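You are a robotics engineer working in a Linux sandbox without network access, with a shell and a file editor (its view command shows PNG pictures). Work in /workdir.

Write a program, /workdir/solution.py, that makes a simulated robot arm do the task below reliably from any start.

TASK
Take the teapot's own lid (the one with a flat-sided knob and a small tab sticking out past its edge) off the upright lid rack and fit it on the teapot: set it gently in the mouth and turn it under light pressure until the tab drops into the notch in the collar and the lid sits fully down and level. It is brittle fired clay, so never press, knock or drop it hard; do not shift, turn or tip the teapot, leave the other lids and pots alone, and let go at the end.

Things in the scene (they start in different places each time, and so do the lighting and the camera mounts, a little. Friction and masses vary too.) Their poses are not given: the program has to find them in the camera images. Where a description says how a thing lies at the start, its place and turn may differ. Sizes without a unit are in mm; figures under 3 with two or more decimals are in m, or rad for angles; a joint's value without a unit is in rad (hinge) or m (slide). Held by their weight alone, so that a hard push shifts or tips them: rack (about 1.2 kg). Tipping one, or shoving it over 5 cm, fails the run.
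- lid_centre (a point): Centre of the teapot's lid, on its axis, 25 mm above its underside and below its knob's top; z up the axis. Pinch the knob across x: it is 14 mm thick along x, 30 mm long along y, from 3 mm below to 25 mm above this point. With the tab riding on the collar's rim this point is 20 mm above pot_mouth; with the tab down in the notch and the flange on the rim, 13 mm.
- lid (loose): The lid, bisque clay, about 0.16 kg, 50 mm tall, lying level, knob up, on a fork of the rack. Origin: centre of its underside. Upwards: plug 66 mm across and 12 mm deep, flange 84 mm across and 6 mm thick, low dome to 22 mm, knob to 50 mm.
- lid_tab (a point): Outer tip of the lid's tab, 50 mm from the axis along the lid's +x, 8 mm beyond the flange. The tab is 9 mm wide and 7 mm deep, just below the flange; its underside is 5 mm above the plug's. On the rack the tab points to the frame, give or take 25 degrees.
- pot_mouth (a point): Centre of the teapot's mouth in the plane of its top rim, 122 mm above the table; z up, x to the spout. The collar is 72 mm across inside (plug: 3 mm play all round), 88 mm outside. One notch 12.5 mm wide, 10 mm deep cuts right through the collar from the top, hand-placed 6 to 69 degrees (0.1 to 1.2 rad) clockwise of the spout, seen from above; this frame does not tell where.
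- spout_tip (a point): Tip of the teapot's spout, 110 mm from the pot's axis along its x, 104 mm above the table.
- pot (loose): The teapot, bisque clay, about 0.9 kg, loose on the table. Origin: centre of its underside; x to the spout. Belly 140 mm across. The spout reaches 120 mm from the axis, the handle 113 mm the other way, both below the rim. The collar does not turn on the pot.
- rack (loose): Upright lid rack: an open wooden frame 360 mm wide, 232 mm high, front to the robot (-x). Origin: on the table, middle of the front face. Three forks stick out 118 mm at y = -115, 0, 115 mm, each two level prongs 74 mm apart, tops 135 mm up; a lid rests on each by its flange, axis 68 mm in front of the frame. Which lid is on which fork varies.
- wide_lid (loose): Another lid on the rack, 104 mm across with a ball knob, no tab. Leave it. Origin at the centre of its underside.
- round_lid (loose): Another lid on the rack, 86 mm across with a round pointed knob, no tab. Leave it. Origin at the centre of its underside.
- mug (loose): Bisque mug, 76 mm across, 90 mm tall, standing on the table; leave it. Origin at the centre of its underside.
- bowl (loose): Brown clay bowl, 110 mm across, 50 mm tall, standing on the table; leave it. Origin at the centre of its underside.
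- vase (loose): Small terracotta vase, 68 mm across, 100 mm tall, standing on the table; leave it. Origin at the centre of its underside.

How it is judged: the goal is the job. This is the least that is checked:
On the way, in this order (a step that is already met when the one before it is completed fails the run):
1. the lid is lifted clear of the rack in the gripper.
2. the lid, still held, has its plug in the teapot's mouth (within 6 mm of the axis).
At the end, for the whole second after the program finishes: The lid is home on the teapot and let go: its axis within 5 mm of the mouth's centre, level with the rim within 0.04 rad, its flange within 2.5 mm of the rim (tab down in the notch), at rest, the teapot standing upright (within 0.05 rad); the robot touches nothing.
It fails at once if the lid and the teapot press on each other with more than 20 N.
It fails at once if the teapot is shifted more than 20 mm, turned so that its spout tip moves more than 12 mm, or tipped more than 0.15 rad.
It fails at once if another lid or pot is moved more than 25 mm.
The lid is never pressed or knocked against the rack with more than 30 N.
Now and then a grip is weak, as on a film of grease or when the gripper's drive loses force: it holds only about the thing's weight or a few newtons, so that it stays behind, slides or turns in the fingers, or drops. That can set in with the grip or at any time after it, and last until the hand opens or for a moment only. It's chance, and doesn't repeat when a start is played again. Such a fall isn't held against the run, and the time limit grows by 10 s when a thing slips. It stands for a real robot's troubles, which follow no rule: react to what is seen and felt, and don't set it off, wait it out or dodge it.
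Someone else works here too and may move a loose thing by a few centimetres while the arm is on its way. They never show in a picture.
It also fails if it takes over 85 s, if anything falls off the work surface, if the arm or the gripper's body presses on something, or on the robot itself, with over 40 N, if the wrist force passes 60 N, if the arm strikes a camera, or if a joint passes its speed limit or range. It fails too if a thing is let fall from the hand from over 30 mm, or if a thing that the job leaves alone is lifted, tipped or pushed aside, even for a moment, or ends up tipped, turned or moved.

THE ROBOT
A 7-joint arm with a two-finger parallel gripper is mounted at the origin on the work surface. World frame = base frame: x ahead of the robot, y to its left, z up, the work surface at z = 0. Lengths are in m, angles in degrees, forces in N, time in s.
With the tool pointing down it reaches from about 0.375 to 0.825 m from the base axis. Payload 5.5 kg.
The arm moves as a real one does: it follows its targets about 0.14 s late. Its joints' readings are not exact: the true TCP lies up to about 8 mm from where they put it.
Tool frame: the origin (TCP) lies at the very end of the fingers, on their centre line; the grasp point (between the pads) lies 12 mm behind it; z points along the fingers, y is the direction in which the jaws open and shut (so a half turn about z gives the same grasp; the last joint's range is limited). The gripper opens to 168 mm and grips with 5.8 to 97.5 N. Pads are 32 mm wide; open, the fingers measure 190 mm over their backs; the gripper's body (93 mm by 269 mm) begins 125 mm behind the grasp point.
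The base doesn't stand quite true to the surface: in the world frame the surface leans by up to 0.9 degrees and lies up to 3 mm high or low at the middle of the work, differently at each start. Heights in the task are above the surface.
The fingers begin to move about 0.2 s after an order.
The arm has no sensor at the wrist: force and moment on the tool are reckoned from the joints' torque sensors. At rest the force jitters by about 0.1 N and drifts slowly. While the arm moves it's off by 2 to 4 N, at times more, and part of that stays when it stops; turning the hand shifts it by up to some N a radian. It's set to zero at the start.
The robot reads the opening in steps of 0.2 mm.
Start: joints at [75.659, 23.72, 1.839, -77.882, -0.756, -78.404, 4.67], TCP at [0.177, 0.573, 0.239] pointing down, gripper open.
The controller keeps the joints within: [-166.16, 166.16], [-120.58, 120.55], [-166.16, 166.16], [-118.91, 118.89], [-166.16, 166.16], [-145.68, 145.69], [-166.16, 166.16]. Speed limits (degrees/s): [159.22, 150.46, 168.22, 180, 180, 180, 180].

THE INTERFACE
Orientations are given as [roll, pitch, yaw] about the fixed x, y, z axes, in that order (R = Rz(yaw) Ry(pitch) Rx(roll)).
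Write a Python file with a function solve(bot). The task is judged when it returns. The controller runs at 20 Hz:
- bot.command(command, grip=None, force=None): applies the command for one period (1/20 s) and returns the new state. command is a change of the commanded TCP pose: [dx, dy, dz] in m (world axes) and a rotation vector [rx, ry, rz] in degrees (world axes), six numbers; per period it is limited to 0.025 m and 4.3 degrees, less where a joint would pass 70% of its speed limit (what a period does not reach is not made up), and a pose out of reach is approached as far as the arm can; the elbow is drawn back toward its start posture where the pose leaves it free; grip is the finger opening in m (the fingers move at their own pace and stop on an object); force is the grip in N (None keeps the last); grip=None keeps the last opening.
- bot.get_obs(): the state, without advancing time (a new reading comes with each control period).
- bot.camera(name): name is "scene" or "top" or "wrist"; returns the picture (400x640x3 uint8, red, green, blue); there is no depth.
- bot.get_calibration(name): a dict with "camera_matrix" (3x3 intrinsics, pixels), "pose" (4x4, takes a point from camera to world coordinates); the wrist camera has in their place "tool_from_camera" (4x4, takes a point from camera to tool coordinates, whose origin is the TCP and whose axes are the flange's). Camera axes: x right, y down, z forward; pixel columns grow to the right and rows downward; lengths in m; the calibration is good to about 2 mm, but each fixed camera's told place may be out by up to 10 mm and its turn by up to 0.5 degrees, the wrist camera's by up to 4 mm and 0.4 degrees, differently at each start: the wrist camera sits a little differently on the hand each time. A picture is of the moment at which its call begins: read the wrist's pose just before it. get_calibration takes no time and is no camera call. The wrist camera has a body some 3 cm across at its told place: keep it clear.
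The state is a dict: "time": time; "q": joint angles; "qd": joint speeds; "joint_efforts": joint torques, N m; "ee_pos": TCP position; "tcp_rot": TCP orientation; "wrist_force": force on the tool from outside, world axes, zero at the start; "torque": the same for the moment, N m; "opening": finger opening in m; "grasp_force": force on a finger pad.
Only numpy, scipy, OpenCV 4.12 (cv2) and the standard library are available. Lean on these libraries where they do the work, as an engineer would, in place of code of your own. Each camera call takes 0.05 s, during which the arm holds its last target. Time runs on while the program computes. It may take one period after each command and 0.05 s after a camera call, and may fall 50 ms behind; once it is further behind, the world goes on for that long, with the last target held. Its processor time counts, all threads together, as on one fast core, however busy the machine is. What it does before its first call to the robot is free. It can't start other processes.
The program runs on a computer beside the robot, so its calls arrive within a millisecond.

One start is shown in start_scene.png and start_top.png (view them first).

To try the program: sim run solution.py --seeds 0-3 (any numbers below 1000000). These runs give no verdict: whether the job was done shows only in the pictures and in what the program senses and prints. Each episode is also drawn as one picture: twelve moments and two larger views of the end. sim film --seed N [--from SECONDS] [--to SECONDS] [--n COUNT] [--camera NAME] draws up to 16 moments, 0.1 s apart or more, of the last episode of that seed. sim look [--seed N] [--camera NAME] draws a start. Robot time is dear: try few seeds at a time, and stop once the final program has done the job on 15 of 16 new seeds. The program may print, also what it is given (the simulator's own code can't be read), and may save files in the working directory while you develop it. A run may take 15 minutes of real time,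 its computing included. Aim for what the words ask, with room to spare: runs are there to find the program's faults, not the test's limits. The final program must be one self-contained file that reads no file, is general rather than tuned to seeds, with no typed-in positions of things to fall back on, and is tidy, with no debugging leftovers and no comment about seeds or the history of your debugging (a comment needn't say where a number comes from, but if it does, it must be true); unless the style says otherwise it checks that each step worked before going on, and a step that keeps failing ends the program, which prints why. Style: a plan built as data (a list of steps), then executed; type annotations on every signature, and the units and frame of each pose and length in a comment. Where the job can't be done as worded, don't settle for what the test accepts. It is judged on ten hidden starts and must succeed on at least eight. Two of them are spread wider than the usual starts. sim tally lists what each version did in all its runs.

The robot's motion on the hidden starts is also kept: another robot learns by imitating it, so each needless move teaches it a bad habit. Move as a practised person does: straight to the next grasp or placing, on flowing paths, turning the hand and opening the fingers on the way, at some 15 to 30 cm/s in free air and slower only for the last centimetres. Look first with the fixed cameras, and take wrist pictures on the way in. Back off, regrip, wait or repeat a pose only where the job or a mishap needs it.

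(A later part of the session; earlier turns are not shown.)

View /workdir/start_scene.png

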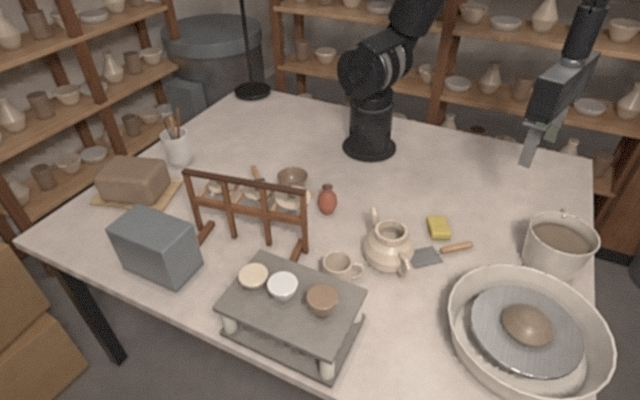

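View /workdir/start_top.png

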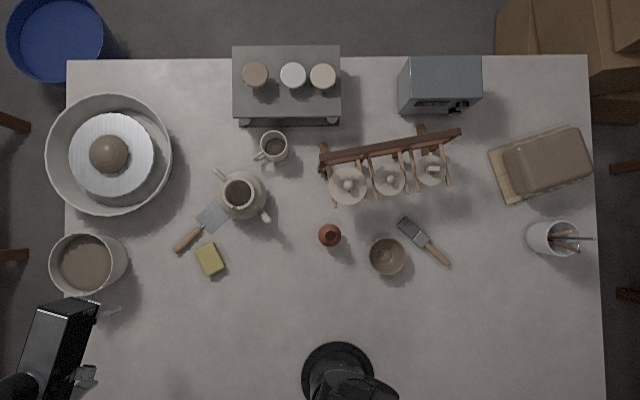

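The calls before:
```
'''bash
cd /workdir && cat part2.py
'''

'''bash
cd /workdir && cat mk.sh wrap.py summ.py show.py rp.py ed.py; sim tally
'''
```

```text


# ---------------------------------------------------------------------------- the robot

PERIOD = 0.05  # s
LAG = 0.14  # s by which the arm follows its target
MAX_STEP, MAX_TURN = 0.020, np.radians(4.2)  # m and rad per command
MAX_WRIST_TURN = np.radians(5.3)  # rad of the last joint per command; the controller cuts longer steps short
CRUISE_SPEED, ACCELERATION = 0.28, 0.55  # m/s, m/s^2
TURN_RATE, WRIST_RATE = np.radians(60.0), np.radians(76.0)  # rad/s, of the hand and of the last joint
INNER_REACH = 0.385  # m from the base axis
WRIST_RANGE = np.radians(152.0)  # usable hand yaw, either side of the bearing from the base
CRUISE_HEIGHT = 0.288  # m, world, TCP: a carried lid clears the rack's frame
GRIP_HEIGHT = 0.031  # m, TCP above the lid's underside
OPEN = 0.050  # m
GRIP_FORCE, FIRM_GRIP_FORCE = 25.0, 50.0  # N: for carrying, and once the lid has slid
TURNING_GRIP_FORCE, SEATING_GRIP_FORCE = 8.0, 6.0  # N: light, so that the knob gives before the clay is pressed hard


class Mishap(Exception):
    """A step did not work; the message says why."""


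class Robot:
    """The arm, kept pointing down, and its cameras."""

    def __init__(self, bot: Any) -> None:
        self.bot = bot
        self.state = bot.get_obs()
        self.target = np.append(self.state["ee_pos"], np.radians(self.state["tcp_rot"][2]))  # hand pose
        self.history = [(self.time, self.target.copy())]
        self.forces = [np.array(self.state["wrist_force"])]  # N, world: the latest readings
        self.velocity = np.zeros(4)  # of the target, m/s and rad/s
        self.grip, self.force = OPEN, GRIP_FORCE  # m, N
        calibration = bot.get_calibration("wrist")
        self.wrist_matrix = np.array(calibration["camera_matrix"])
        self.mount = np.array(calibration["tool_from_camera"])  # 4x4, camera to tool, m

    @property
    def time(self) -> float:
        return float(self.state["time"])

    @property
    def tool(self) -> Array:
        """4x4, tool to world, m."""
        pose = np.eye(4)
        pose[:3, :3] = Rotation.from_euler("xyz", self.state["tcp_rot"], degrees=True).as_matrix()
        pose[:3, 3] = self.state["ee_pos"]
        return pose

    @property
    def pose(self) -> Array:
        """The measured hand pose, its yaw unwrapped like the target's."""
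        yaw = self.target[3] + wrap(np.radians(self.state["tcp_rot"][2]) - self.target[3])
        return np.append(self.state["ee_pos"], yaw)

    def refresh(self) -> None:
        """Read the state anew, as after a picture."""
        self.state = self.bot.get_obs()

    def to_world(self, points: Array) -> Array:
        """Points (m, tool) in the world frame."""
        tool = self.tool
        return points @ tool[:3, :3].T + tool[:3, 3]

    def to_tool(self, points: Array) -> Array:
        """Points (m, world) in the tool frame."""
        tool = self.tool
        return (points - tool[:3, 3]) @ tool[:3, :3]

    @property
    def elapsed(self) -> float:
        """Time (s) that the next command has to cover: one period, or two after a picture."""
        return float(np.clip(self.time - self.history[-1][0] + PERIOD, PERIOD, 2 * PERIOD))

    def move(self, goal: Array, touching: bool = False) -> None:
        """One control period towards a hand pose. Unless `touching`, the arm's standing error is trimmed."""
        change = goal - self.target
        change[:3] *= min(1.0, MAX_STEP / max(np.linalg.norm(change[:3]), 1e-9))
        swing = bearing(self.target + change) - bearing(self.target)
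        change[3] = np.clip(np.clip(change[3], swing - MAX_WRIST_TURN, swing + MAX_WRIST_TURN), -MAX_TURN, MAX_TURN)
        self.velocity = change / self.elapsed
        trim = np.zeros(4)
        if not touching:
            times, poses = zip(*self.history)
            error = [np.interp(self.time - LAG, times, axis) for axis in np.array(poses).T] - self.pose
            pace = np.append(np.full(3, np.linalg.norm(self.velocity[:3])), abs(self.velocity[3]) + 0.1)
            slack = np.array([0.0007, 0.0007, 0.0008, 0.004]) + 0.04 * pace
            trim = np.clip(0.12 * (error - np.clip(error, -slack, slack)), -0.002, 0.002)
        self.target = self.target + change
        sent = change + trim
        self.state = self.bot.command([*sent[:3], 0.0, 0.0, np.degrees(sent[3])], grip=self.grip, force=self.force)
        self.history = self.history[-8:] + [(self.time, self.target.copy())]
        self.forces = self.forces[-11:] + [np.array(self.state["wrist_force"])]

    def speed_over(self, point: Array) -> float:
        """Speed (m/s) at which a point (m, world) lately moved as seen from the hand."""
        (then, old), (now, new) = self.history[-min(5, len(self.history))], self.history[-1]
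        rate = (new - old) / max(now - then, PERIOD)
        return float(np.linalg.norm(rate[:3] + np.cross(rate[3] * UP, point - new[:3])))

    def check_free(self) -> None:
        """Raise a Mishap if the hand has run into something."""
        if np.linalg.norm(self.forces[-1] - self.forces[0]) > 13.0:
            self.velocity = np.zeros(4)
            self.move(self.pose, touching=True)
            self.velocity = np.zeros(4)
            raise Mishap("the hand ran into something")

    def brake(self) -> None:
        """Come smoothly to rest from whatever movement is under way."""
        velocity = self.velocity
        periods = int(max(np.linalg.norm(velocity[:3]) / 1.2, abs(velocity[3]) / 6.0) / PERIOD)
        for left in range(periods, 0, -1):
            self.move(self.target + velocity * PERIOD * left / (periods + 1))

    def fixed_view(self, name: str) -> View:
        """A picture from a fixed camera."""
        calibration, image = self.bot.get_calibration(name), tones(self.bot.camera(name))
        return View(image, np.array(calibration["camera_matrix"]), np.array(calibration["pose"]),
                    np.ones(image.shape[:2], np.uint8))

    def wrist_view(self) -> View:
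        """A picture from the wrist camera; the state stays that of the picture's moment."""
        self.refresh()
        image = tones(self.bot.camera("wrist"))
        view = View(image, self.wrist_matrix, self.tool @ self.mount, np.ones(image.shape[:2], np.uint8))
        view.clear[[0, 1, -2, -1]] = view.clear[:, [0, 1, -2, -1]] = 0
        return view.behind(*(self.to_world(body) for body in gripper_bodies(self.state["opening"])))

    def align_wrist_camera(self) -> None:
        """Correct the wrist camera's told place by where it sees the open fingers."""
        image = tones(self.bot.camera("wrist"))
        view = View(image, self.wrist_matrix, self.mount, np.ones(image.shape[:2], np.uint8))
        fit = fit_outline(view, pad_outline(self.state["opening"]), np.zeros(3), 0.007, 0.003)
        if fit.support > 0.55:
            self.mount[:3, 3] -= fit.origin


def route(start: Array, vias: list[Array], end: Array, turn: tuple[float, float]) -> Array:
    """Hand poses along a curve from `start` to `end` (hand poses) that rounds off `vias` (m, world).

    The hand turns between `turn[0]` (m) after the start and `turn[1]` (m) before the end.
    """
    corners = np.array([start[:3], *vias, end[:3]])
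    degree = min(2, len(corners) - 1)
    knots = np.r_[np.zeros(degree), np.linspace(0, 1, len(corners) - degree + 1), np.ones(degree)]
    points = BSpline(knots, corners, degree)(np.linspace(0, 1, 400))
    radius = np.linalg.norm(points[:, :2], axis=1)
    push = gaussian_filter1d(np.maximum(min(INNER_REACH, radius[0], radius[-1]) - radius, 0), 12)
    points[:, :2] *= (1 + push / radius)[:, None]
    along = np.r_[0, np.cumsum(np.linalg.norm(np.diff(points, axis=0), axis=1) + 1e-9)]
    even = np.linspace(0, along[-1], 300)
    points = np.column_stack([np.interp(even, along, axis) for axis in points.T])
    first, last = min(turn[0], 0.4 * along[-1]), max(along[-1] - turn[1], 0.6 * along[-1])
    share = (even - first) / (last - first)
    rate = np.clip(np.minimum(share, 1 - share) / 0.15, 0, 1)
    return np.column_stack([points, start[3] + (end[3] - start[3]) * np.cumsum(rate) / rate.sum()])


def speed_limits(path: Array, spacing: float, end_speed: float) -> Array:
    """Speed (m/s) allowed at each pose of a path with poses `spacing` (m) apart."""
    bend = np.linalg.norm(np.gradient(np.gradient(path[:, :3], axis=0), axis=0), axis=1) / spacing ** 2
    wrist = path[:, 3] - np.arctan2(path[:, 1], path[:, 0])
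    left = spacing * np.arange(len(path))[::-1]
    limits = np.min([np.sqrt(1.5 * ACCELERATION / (bend + 1e-6)),
                     TURN_RATE * spacing / (np.abs(np.gradient(path[:, 3])) + 1e-9),
                     WRIST_RATE * spacing / (np.abs(np.gradient(wrist)) + 1e-9),
                     np.minimum(end_speed + left / 0.3, CRUISE_SPEED)], axis=0)
    for i in range(len(path) - 2, -1, -1):
        limits[i] = min(limits[i], np.sqrt(limits[i + 1] ** 2 + 2 * ACCELERATION * spacing))
    return limits


def glide(robot: Robot, path: Array, aim: Callable[[], Array] | None = None,
          watch: Callable[[], bool] | None = None, check: Callable[[], None] | None = None,
          gate: float = 0.0, end_speed: float = 0.015) -> None:
    """Follow a path of hand poses in one movement, bending its end towards the pose `aim()`.

    `watch` is called five times a second; it may take a picture, and says whether the aim is
    sure. The last `gate` (m) is entered only when the aim is sure and the path points at it.
    `check` is called every period and raises a Mishap if something has gone wrong.
    """
    spacing = max(float(np.linalg.norm(np.diff(path[:, :3], axis=0), axis=1).mean()), 1e-6)
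    along = spacing * np.arange(len(path))
    limits = speed_limits(path, spacing, end_speed)
    shift, shift_rate = np.zeros(4), np.zeros(4)
    fastest = np.array([0.12, 0.12, 0.12, 0.6])  # m/s and rad/s of the bending
    done = speed = waited = 0.0
    sure, watched = watch is None, robot.time - 0.1
    while done < along[-1]:
        if watch and robot.time - watched > 0.19:
            watched, sure = robot.time, watch()
            robot.refresh()
        dt = robot.elapsed
        miss = aim() - path[-1] - shift if aim else np.zeros(4)
        shift_rate += (np.clip(4.0 * miss, -fastest, fastest) - shift_rate) * min(1.0, 12 * dt)
        shift += shift_rate * dt
        allowed = float(np.interp(done + speed * dt, along, limits))
        room = along[-1] - gate - done
        on_course = np.linalg.norm(miss[:2]) < 0.002 + 0.1 * max(room, 0) and abs(miss[3]) < 0.06 + 3 * max(room, 0)
        if gate and not (sure and on_course):
            allowed = min(allowed, 3.0 * max(room, 0.0))
            waited += dt * (allowed < 0.02)
            if waited > 2.0:
                raise Mishap("the wrist camera does not confirm the target")
        speed = min(allowed, speed + ACCELERATION * dt)
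        done = min(done + speed * dt, along[-1])
        blend = min(1.0, done / min(0.15, 0.5 * along[-1]))
        robot.move(np.array([np.interp(done, along, axis) for axis in path.T]) + blend * shift)
        if check:
            check()



# ---------------------------------------------------------------------------- what is known

class Teapot:
    """What the pictures have shown of the teapot. Places are in m, world; bearings in rad."""

    def __init__(self, top: View, scene: View) -> None:
        mouth, score = find_teapot(top)
        if score < 0.1:
            raise Mishap("no teapot in the top picture")
        self.mouth = fit_outline(top, MOUTH, mouth, 0.008, 0.003).origin
        self.seen = -np.inf  # s, when the wrist camera last placed it
        self.doubt = np.array([0.012, 0.012, 0.005])  # m, standard deviation of the mouth's place
        self.seen_from = np.zeros(3)  # m, world: where that camera then was
        profile = notch_profile(top, self.mouth)
        from_side = seek_outline(scene, MOUTH, self.mouth, 0.05)
        notch_beside = np.max([np.roll(profile, degrees) for degrees in range(2, 74)], axis=0)
        # Evidence at BEARINGS.
        self.spout_votes = (spout_profile(top, self.mouth) + 0.5 * spout_profile(scene, from_side)
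                            + np.clip(notch_beside, 0, 0.2))
        self.notch_sum, self.notch_weight = 0.5 * profile, np.full(360, 0.5)

    @property
    def spout(self) -> float:
        return float(BEARINGS[np.argmax(self.spout_votes)])

    def notch_range(self) -> tuple[float, float]:
        """The lowest and highest bearing at which the notch can lie, going by the spout."""
        return self.spout - NOTCH_RANGE[1] - 0.12, self.spout - NOTCH_RANGE[0] + 0.12

    def notch(self) -> tuple[float, bool]:
        """The notch's likeliest bearing, within notch_range(), and whether it has been seen."""
        low, high = self.notch_range()
        bearings = np.arange(low - 0.05, high + 0.05, np.radians(1.0))
        profile = np.interp(bearings, BEARINGS, self.notch_sum / self.notch_weight, period=2 * np.pi)
        if profile.max() < 0.035:
            return (low + high) / 2, False
        near = np.abs(bearings - bearings[np.argmax(profile)]) < 0.16
        return float(np.average(bearings, weights=near * np.maximum(profile - 0.5 * profile.max(), 0))), True

    def notch_is_plain(self) -> bool:
        """Whether the notch has shown so clearly that another look is not worth a detour."""
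        cell = round(np.degrees(self.notch()[0])) % 360
        return bool(self.notch()[1] and self.notch_sum[cell] > 0.08)

    def see_mouth(self, view: View, robot: Robot) -> bool:
        """Take in a wrist picture, if it shows enough of the mouth; says whether it did."""
        if view.sees(self.mouth + MOUTH.points).mean() < 0.5:
            return False
        rough = fit_outline(view, MOUTH, seek_outline(view, MOUTH, self.mouth, 0.05), 0.003, 0.003)
        if rough.support < 0.6 or rough.seen < 0.55:
            return False
        mouth = fit_outline(view, RIM, rough.origin, 0.0015, 0.003).origin
        self.place(mouth, np.array([0.0007, 0.0007, 0.003]), view, robot)
        profile = notch_profile(view, mouth)
        weight = ((view.pose[2, 3] - mouth[2]) / np.linalg.norm(view.pose[:3, 3] - mouth)) ** 8  # best from above
        self.notch_sum += weight * np.nan_to_num(profile)
        self.notch_weight += weight * np.isfinite(profile)
        self.spout_votes += spout_profile(view, mouth)
        print(f"{robot.time:.2f} mouth {mouth.round(4)} sup {rough.support:.2f} seen {rough.seen:.2f} notch {np.nan_to_num(profile).argmax()} {np.nan_to_num(profile).max():.3f} w {weight:.2f} -> {np.degrees(self.notch()[0]) % 360:.1f} {self.notch()[1]} spout {self.spout_votes.argmax()}")  #DBG
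        return True

    def see_belly(self, view: View, robot: Robot) -> None:
        """Follow the pot by its belly, which still shows when the carried lid hides the mouth."""
        if np.linalg.norm((view.pose[:3, 3] - self.mouth)[:2]) > 0.14:
            return
        guess = seek_outline(view, BELLY, self.mouth, 0.05)
< truncated lines 282-413 >

def survey(job: Job) -> None:
    """Find the teapot, its notch and the lid with the fixed cameras."""
    robot = job.robot
    robot.align_wrist_camera()
    top, scene = robot.fixed_view("top"), robot.fixed_view("scene")
    job.pot = Teapot(top, scene)
    job.rack, job.rack_yaw, score = find_rack(top)
    if score < 0.05:
        raise Mishap("no rack with lids in the top picture")
    job.lid, job.tab, job.own_lid = find_own_lid(top, job.rack, job.rack_yaw)
    print("survey", job.pot.mouth.round(4), "spout", job.pot.spout_votes.argmax(), "notch", np.degrees(job.pot.notch()[0]) % 360, job.pot.notch()[1], "lid", job.lid.round(4), np.degrees(job.tab), "mount", robot.mount[:3, 3].round(4))  #DBG


def search(job: Job) -> None:
    """After a mishap: open the hand and find the lid again, from nearby if possible."""
    robot = job.robot
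    robot.grip, robot.force, job.holding, job.lid_seen = OPEN, GRIP_FORCE, False, -np.inf
    for _ in range(8):
        robot.move(robot.target, touching=True)
    here = robot.target
    behind = np.append(at_height(job.lid - 0.07 * heading(here[3]), CRUISE_HEIGHT), here[3])
    for vantage in (np.append(at_height(here, max(here[2], job.lid[2] + 0.085)), here[3]), behind, job.home):
        start = robot.target
        if np.linalg.norm(vantage[:3] - start[:3]) > 0.01:
            far = np.linalg.norm(vantage[:2] - start[:2]) > 0.01
            vias = [at_height(start, CRUISE_HEIGHT + 0.01), at_height(vantage, CRUISE_HEIGHT)] if far else []
            glide(robot, route(start, vias, vantage, (0.05, 0.0)), end_speed=0.06)
        view = robot.fixed_view("top") if vantage is job.home else robot.wrist_view()
        for support in (job.rest, job.pot.mouth - 0.009 * UP):
            if job.own_lid and vantage is not job.home and np.linalg.norm((support - job.lid)[:2]) < 0.02:
                job.lid = support
                job.see_free_lid(view)
                if np.isfinite(job.lid_seen):
                    return
        lid, tab, score = find_loose_lid(view, job.lid)
        print(f"{robot.time:.2f} search {lid.round(4)} tab {np.degrees(tab):.0f} score {score:.2f}")  #DBG
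        if score > 0.5:
            job.lid, job.tab, job.own_lid = lid, tab, True
            return
    raise Mishap("the lid is nowhere to be seen knob up")


def reach(job: Job) -> None:
    """Bring the open fingers down round the knob, refining its place on the way."""
    robot = job.robot
    job.tab_in_hand = choose_grip(job)

    def aim() -> Array:
        return np.append(job.lid + GRIP_HEIGHT * UP, reachable_yaw(job.tab - job.tab_in_hand, job.lid))

    def watch() -> bool:
        view = robot.wrist_view()
        job.pot.see_mouth(view, robot)
        job.see_free_lid(view)
        return job.own_lid and robot.time - job.lid_seen < 0.7

    start, end = robot.target, aim()
    span = float(np.linalg.norm(start[:2] - end[:2]))
    if span < 0.02:
        vias = [at_height(end, max(start[2], end[2] + 0.05)), end[:3] + 0.02 * UP]
    else:
        above, back = at_height(end, CRUISE_HEIGHT), heading(bearing(start - end))
        vias = [at_height(start[:3] - 0.2 * max(span - 0.3, 0) * back, CRUISE_HEIGHT),
                above + min(0.16, span / 2) * back, above - 0.01 * UP, end[:3] + 0.02 * UP]
    glide(robot, route(start, vias, end, (0.0, 0.10)), aim, watch, robot.check_free, gate=0.035)


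def grip(job: Job) -> None:
    """Pinch the knob."""
    robot = job.robot
    robot.grip = 0.0
    for _ in range(16):
        robot.move(robot.target, touching=True)
        if robot.state["grasp_force"] > 0.6 * robot.force:
            break
    if abs(robot.state["opening"] - KNOB_THICKNESS) > 0.003:
        raise Mishap("the fingers did not close on the knob")
    job.held, job.held_fits, job.holding = robot.to_tool(job.lid) * [1, 0, 1], [], True
    job.rest, job.slid = job.lid, False


def carry(job: Job) -> None:
    """Lift the lid clear and bring it to just above the mouth, its tab a little short of the notch."""
    robot, pot = job.robot, job.pot
    start = robot.target
    put = reachable_yaw(pot.notch()[0] - job.tab_in_hand, pot.mouth)
    job.sense = 1.0 if put > start[3] else -1.0

    def aim() -> Array:
        notch, seen = pot.notch()
        tab = notch - job.sense * LEAD if seen else pot.notch_range()[int(job.sense < 0)]
        yaw = np.clip(put + wrap(tab - job.tab_in_hand - put) - bearing(pot.mouth), -WRIST_RANGE, WRIST_RANGE)
        return job.hand_over(pot.mouth + 0.003 * UP, bearing(pot.mouth) + yaw)

    def watch() -> bool:
        view = robot.wrist_view()
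        job.see_held_lid(view)
        robot.force = FIRM_GRIP_FORCE if job.slid else GRIP_FORCE
        view = view.behind(lid_body(job.held_lid(), job.tab))
        if not pot.see_mouth(view, robot):
            pot.see_belly(view, robot)
        return robot.time - pot.seen < 0.7

    def check() -> None:
        job.check_hold()
        robot.check_free()

    end = aim()
    travel, span = bearing(end - start), float(np.linalg.norm(end[:2] - start[:2]))
    # The lid hides the mouth from above, so for a look at it the wrist camera has to arrive facing it.
    if span < 0.1:
        approach = 0.14 * heading(end[3])
    elif pot.notch_is_plain():
        approach = min(0.14, span / 3) * heading(travel)
    else:
        approach = 0.16 * heading(end[3] + np.clip(wrap(travel - end[3]), -1.2, 1.2))
    vias = [start[:3] + 0.05 * UP, at_height(start, CRUISE_HEIGHT + 0.005),
            at_height(start[:3] + min(0.1, span / 3) * heading(travel), CRUISE_HEIGHT),
            at_height(end[:3] - approach, CRUISE_HEIGHT), at_height(end, CRUISE_HEIGHT - 0.01), end[:3] + 0.03 * UP]
    glide(robot, route(start, vias, end, (0.04, 0.08)), aim, watch, check, gate=0.012, end_speed=0.007)


def feel(job: Job, lower: float, turn: float = 0.0, slide: Array | float = 0.0) -> float:
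    """One period of lowering (m), turning (rad) and sliding (m, world) the lid, yielding to side forces.

    Returns how hard (N) the lid then presses down.
    """
    robot = job.robot
    side = (np.mean(robot.forces[-3:], axis=0) - job.tare) * [1, 1, 0]
    give = 0.0006 * robot.elapsed * side * max(1 - 2.0 / max(np.linalg.norm(side), 1e-6), 0)
    goal = robot.target + np.append(give + slide - lower * UP, 0.0)
    goal += job.hand_over(np.zeros(3), goal[3] + turn) - job.hand_over(np.zeros(3), goal[3])
    goal[2] = max(goal[2], min(robot.pose[2] - MAX_LEAD, robot.target[2]))
    robot.move(goal, touching=True)
    job.check_hold()
    print(f"  feel {robot.time:.2f} tgt {(robot.target[2]-robot.pose[2])*1e3:.2f} d {(job.pot.mouth - job.held_lid())[2]*1e3:.2f} off {((job.held_lid()-job.pot.mouth)[:2]*1e3).round(1)} tab {np.degrees(wrap(job.tab - job.pot.notch()[0])):.1f} F {(robot.forces[-1]-job.tare).round(1)}")  #DBG
    return float(robot.forces[-1][2] - job.tare[2])


def ease(job: Job, rise: float = 0.0) -> None:
    """Take back the target's lead over the sinking arm, and `rise` (m) more, so that the push stops growing."""
    robot = job.robot
    height = max(robot.pose[2] - 0.0004, robot.target[2] + 0.0005) + rise
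    robot.move(np.append(at_height(robot.target, height), robot.target[3]), touching=True)


def set_down(job: Job) -> None:
    """Lower the plug into the mouth until the tab touches the rim."""
    robot, pot = job.robot, job.pot
    job.tare = np.median(robot.forces[-6:], axis=0)
    robot.force = TURNING_GRIP_FORCE
    for period in range(140):
        if period % 5 == 0 and not 0.0 < job.depth() < TAB_BOTTOM + 0.003:
            view = robot.wrist_view()
            job.see_held_lid(view)
            if job.depth() < -0.001:
                pot.see_belly(view.behind(lid_body(job.held_lid(), job.tab)), robot)
            robot.refresh()
        depth, miss = job.depth(), (pot.mouth - job.held_lid()) * [1, 1, 0]
        off = float(np.linalg.norm(miss))
        speed = 0.0 if depth < 0 and off > 0.0015 - 0.2 * depth else 0.007 if depth < 0.002 else 0.004
        slide = miss / max(off, 1e-6) * np.clip(2.0 * (off - 0.0006), 0, 0.04)
        if feel(job, speed * robot.elapsed, slide=slide * robot.elapsed) > TOUCH:
            break
        job.tare += 0.1 * (np.median(robot.forces[-8:-2], axis=0) - job.tare)
        if depth > FLANGE_BOTTOM + 0.006:
            raise Mishap("the lid met no rim")
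    else:
        raise Mishap("the lid would not centre on the mouth")
    ease(job)
    job.riding = job.depth()
    print(f"TOUCH depth {job.riding * 1e3:.1f}")  #DBG
    if job.riding < 0.002 and not job.doubted_touch:
        job.doubted_touch = True
        raise Mishap("the plug landed on the rim")


def follow_down(job: Job) -> None:
    """Lower the lid, without turning it, until it is borne again."""
    robot = job.robot
    robot.force = SEATING_GRIP_FORCE
    for period in range(80):
        sunk = job.depth() - job.riding
        if feel(job, (0.006 if sunk < 0.003 else 0.003) * robot.elapsed) > TOUCH:
            return
        if sunk > TAB_DEPTH + 0.006:
            break
        if period % 6 == 5 and not 0.003 < sunk < TAB_DEPTH + 0.002:
            job.see_held_lid(robot.wrist_view())
            robot.refresh()
    raise Mishap("the lid met no seat")


def turn_home(job: Job) -> None:
    """Turn the lid under light pressure until the tab drops, and follow it down."""
    robot, pot = job.robot, job.pot
    if job.riding > FLANGE_BOTTOM - 0.0015:
        return  # the tab went straight into the notch
    (notch, seen), (low, high) = pot.notch(), pot.notch_range()
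    limbs, job.slid = None, False
    level, press, excess, rate, reversals = job.riding, PRESSURE[0], 0.0, 0.0, 0
    for period in range(500):
        dragged = 0.0
        if period % 3 == 0:
            view = robot.wrist_view()
            job.see_held_lid(view)
            strips = limb_strips(view, pot.mouth, pot.spout)
            limbs = strips if limbs is None else limbs
            dragged = job.sense * turn_between(limbs, strips)
            print(f"  dragged {np.degrees(dragged):.1f}")  #DBG
            robot.refresh()
        if dragged > np.radians(1.8):  # the pot follows the lid, so the tab has caught in the notch
            feel(job, 0.0, -job.sense * (dragged + rate * LAG))
            follow_down(job)
            print(f"DRAGGED sunk {(job.depth() - job.riding) * 1e3:.1f}")  #DBG
            return
        if job.depth() > level + 0.0013:
            follow_down(job)
            print(f"DOWN sunk {(job.depth() - job.riding) * 1e3:.1f}")  #DBG
            # A lid that gives in the fingers can sink halfway by tilting, its tab still on the rim.
            early = job.slid and (not seen or job.sense * wrap(notch - job.tab) > 0.09)
            if job.depth() > job.riding + (0.85 if early else 0.6) * TAB_DEPTH:
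                return
            ease(job)
            robot.force = TURNING_GRIP_FORCE
            level, press, excess, rate = job.depth(), PRESSURE[0], 0.0, 0.0
        tab = notch + wrap(job.tab - notch)
        wrist = job.sense * (robot.target[3] - bearing(pot.mouth))
        if wrist > WRIST_RANGE + 0.1 or (tab > high + 0.05 if job.sense > 0 else tab < low - 0.05):
            job.sense, rate, reversals = -job.sense, 0.0, reversals + 1
            if reversals == 2:
                break
        # The lid turns only while the rim bears the tab, so it comes to rest by itself over the notch.
        dt = robot.elapsed
        wanted = np.radians(9.0 if seen and abs(tab - notch) < 0.3 else 11.0) * np.clip((press - 0.8) / 1.4, 0, 1)
        rate += (wanted - rate) * min(1.0, dt / 0.12)
        change = 0.6 * (press - np.clip(press, *PRESSURE) - excess)
        excess += change
        lower = -0.00025 * change + dt * (0.003 * (excess < -1.5) - 0.0004 * excess)
        press = feel(job, lower, job.sense * rate * dt)
    job.holding = False  # a fresh grip may give the wrist the room it lacks
    raise Mishap("the tab found no notch")


def let_go(job: Job) -> None:
    """Open the fingers, rise, and see that the lid has stayed home."""
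    robot, pot = job.robot, job.pot
    robot.grip, job.holding = OPEN, False
    ease(job, 0.0028)
    for _ in range(20):
        robot.move(robot.target, touching=True)
        print(f"  feel {robot.time:.2f} open {robot.state['opening']:.4f} d {job.depth()*1e3:.2f} F {(robot.forces[-1]-job.tare).round(1)}")  #DBG
        if robot.state["opening"] > KNOB_THICKNESS + 0.004:
            break
    glide(robot, route(robot.target, [], robot.target + [0, 0, 0.06, 0], (0.0, 0.0)), end_speed=0.08)
    view = robot.wrist_view()
    fit = fit_outline(view, FLANGE, job.lid, 0.005, 0.005)
    knob, _, score = find_knob(view, fit.origin, np.array([job.tab]), 0.005)  #DBG
    print(f"END rose {(fit.origin - job.lid)[2] * 1e3:.1f} sup {fit.support:.2f} lid-mouth {((fit.origin - job.pot.mouth) * 1e3).round(1)} knob along tab {(knob - fit.origin) @ heading(job.tab) * 1e3:.1f} {score:.2f} tab-notch {np.degrees(wrap(job.tab - pot.notch()[0])):.1f} side {np.degrees(wrap(tab_side(view, fit.origin, job.tab) - job.tab)):.0f}")  #DBG
    if fit.support < 0.5 or fit.origin[2] > job.lid[2] + 0.006 or np.linalg.norm((fit.origin - pot.mouth)[:2]) > 0.005:
        raise Mishap("the lid does not sit fully down")


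# ---------------------------------------------------------------------------- the plan

@dataclass(frozen=True)
class Step:
    """One step of the plan. It checks its own result and raises a Mishap if it did not work."""

    name: str
    run: Callable[[Job], None]
    then: str | None  # the next step
    if_held: str  # where to go on after a mishap with the lid still in the hand
    if_not_held: str  # and without it
    tries: int  # mishaps of this step after which the program gives up


PLAN = [
    Step("survey", survey, "reach", "survey", "survey", 2),
    Step("reach", reach, "grip", "search", "search", 3),
    Step("grip", grip, "carry", "search", "search", 4),
    Step("carry", carry, "set down", "carry", "search", 4),
    Step("set down", set_down, "turn home", "carry", "search", 3),
    Step("turn home", turn_home, "let go", "carry", "search", 3),
    Step("let go", let_go, None, "search", "search", 2),
    Step("search", search, "reach", "search", "search", 2),
]


def solve(bot: Any) -> None:
    """Run the plan."""
    job = Job(Robot(bot))
    steps = {step.name: step for step in PLAN}
    mishaps = dict.fromkeys(steps, 0)
    name: str | None = PLAN[0].name
    while name:
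        step = steps[name]
        try:
            step.run(job)
            name = step.then
        except Mishap as mishap:
            job.robot.brake()
            mishaps[name] += 1
            print(f"{job.robot.time:.1f} s, {name}: {mishap}")
            if mishaps[name] >= step.tries:
                print(f"Giving up: '{name}' failed {step.tries} times.")
                return
            name = step.if_held if job.holding else step.if_not_held
    print(f"The lid is home after {job.robot.time:.1f} s.")
```

```text
cat part1.py part2.py > sol.py; cat sol.py wrap.py > dev.py; grep -v '#DBG' sol.py > solution.py


_solve = solve
def solve(bot):
    import pickle, hashlib, traceback
    log=[]
    class B:
        def command(s,*a,**k):
            o=bot.command(*a,**k); log.append(("cmd",a,k,o)); return o
        def get_obs(s): return bot.get_obs()
        def camera(s,n):
            o=bot.get_obs(); im=bot.camera(n); log.append(("cam",n,im,o)); return im
        def get_calibration(s,n): return bot.get_calibration(n)
    cal={n:bot.get_calibration(n) for n in("top","scene","wrist")}
    name=hashlib.md5(np.array(cal["top"]["pose"]).tobytes()).hexdigest()[:6]
    print("LOG",name)
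    try: _solve(B())
    except Exception: traceback.print_exc(file=__import__("sys").stdout)
    pickle.dump((cal,log),open(f"data/run_{name}.pkl","wb"))
import sys,pickle,re,numpy as np
txt=open(sys.argv[1]).read()
for blk in re.split(r"(?=^seed \d+: )",txt,flags=re.M)[1:]:
    L=blk.splitlines();print(L[0],"|",L[1].split(":",1)[1] if len(L)>1 else "")
    F=[list(map(float,re.search(r"F \[(.*)\]",l).group(1).split())) for l in L if "feel" in l]
    dr=[float(l.split()[-1]) for l in L if "  dragged" in l]
    mo=[l for l in L if " mouth [" in l and "END" not in l]
    for l in L[2:]:
        if not re.search(r"feel|held \[|belly \[|\d mouth \[|\d lid \[|  dragged|printed|drawn|^\d+ run",l): print("  ",l.strip())
    kn=[l.split()[-1] for l in L if re.search(r"\d lid \[",l) and "survey" not in l]
    print("   knob",*kn)
    if mo: print("   last",mo[-1].strip())
    if F: F=np.array(F);print(f"   Fz max {F[:,2].max():.1f} side max {np.linalg.norm(F[:,:2],axis=1).max():.1f} dragged",min(dr,default=0),max(dr,default=0))
import pickle,sys,numpy as np,cv2
cal,log=pickle.load(open(f"data/run_{sys.argv[1]}.pkl","rb"));t0,t1=map(float,sys.argv[2:4])
np.set_printoptions(precision=2,suppress=True,linewidth=200)
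ims=[];z=None
for e in log:
    o=e[3]
    if not t0<=o["time"]<=t1: continue
    if e[0]=="cmd":
        if len(sys.argv)<5: print(f"{o['time']:.2f} dz {e[1][0][2]*1e3:.2f}",o["ee_pos"]*1e3,o["tcp_rot"],"F",o["wrist_force"].round(1),"M",o["torque"],f"op {o['opening']*1e3:.1f} gf {o['grasp_force']:.1f}")
    elif e[1]=="wrist":
        a=e[2][...,::-1]
        a=a[:310].copy() if sys.argv[-1]=="full" else cv2.resize(a[90:310,220:490],None,fx=2,fy=2,interpolation=cv2.INTER_CUBIC)
        cv2.putText(a,f"{o['time']:.2f}",(3,18),0,.6,(0,255,0),2);ims.append(a)
if ims:
    if len(ims)>16: ims=[ims[i] for i in np.linspace(0,len(ims)-1,16).astype(int)]
    while len(ims)%4: ims.append(ims[0]*0)
    cv2.imwrite("pics/v.png",np.vstack([np.hstack(ims[i:i+4]) for i in range(0,len(ims),4)]))
import pickle,sys,numpy as np,cv2,importlib
S=importlib.import_module("sol")
class Fake:
    def __init__(s,cal): s.cal=cal
    def get_obs(s): return s.o
    def get_calibration(s,n): return s.cal[n]
    def camera(s,n): return s.im
def load(name):
    cal,log=pickle.load(open(f"data/run_{name}.pkl","rb"))
    shots=[e for e in log if e[0]=="cam" and e[1]=="wrist"]
    b=Fake(cal);b.o,b.im=shots[0][3],shots[0][2]
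    r=S.Robot(b);r.align_wrist_camera()
    def at(t):
        e=min(shots,key=lambda e:abs(e[3]["time"]-t));b.o,b.im=e[3],e[2]
        return r.wrist_view(),e[2]
    return r,at,[e[3]["time"] for e in shots],log
def crop(v,im,c,pts,half=90,z=5):
    u=np.rint(v.project(c)).astype(int)-half
    M=np.array([[z,0,-u[0]*z],[0,z,-u[1]*z]],float)
    im=im.copy(); im[v.clear==0,2]=200
    a=cv2.warpAffine(im[...,::-1].copy(),M,(2*half*z,)*2,flags=cv2.INTER_CUBIC)
    for P,col in pts:
        for p in v.project(P): cv2.circle(a,tuple(np.rint((p-u)*z).astype(int)),1,col,-1)
    return a
def rep(s,a,b):
    assert a in s, a
    return s.replace(a,b)
def between(s,a,b,new):
    i=s.index(a); j=s.index(b,i); return s[:i]+new+s[j:]
version 1, probe.py: 2 runs, on seeds 0-1; peak wrist force 0 N, highest fall 0 mm, largest shift of a thing to be left alone 1 mm
version 2, probe.py: 2 runs, on seeds 2-3; peak wrist force 3 N, highest fall 0 mm, largest shift of a thing to be left alone 0 mm
version 3, dev.py: 1 runs, on seeds 2; peak wrist force 19 N, highest fall 0 mm, largest shift of a thing to be left alone 17 mm
version 4, dev.py: 4 runs, on seeds 3-6; peak wrist force 12 N, highest fall 0 mm, largest shift of a thing to be left alone 94 mm
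version 5, dev.py: 4 runs, on seeds 3-4,7-8; peak wrist force 18 N, highest fall 0 mm, largest shift of a thing to be left alone 12 mm
version 6, dev.py: 6 runs, on seeds 4,9-13; peak wrist force 12 N, highest fall 0 mm, largest shift of a thing to be left alone 3 mm
version 7, dev.py: 6 runs, on seeds 11,14-18; peak wrist force 29 N, highest fall 0 mm, largest shift of a thing to be left alone 5 mm
The program as it stands hasn't run.
```

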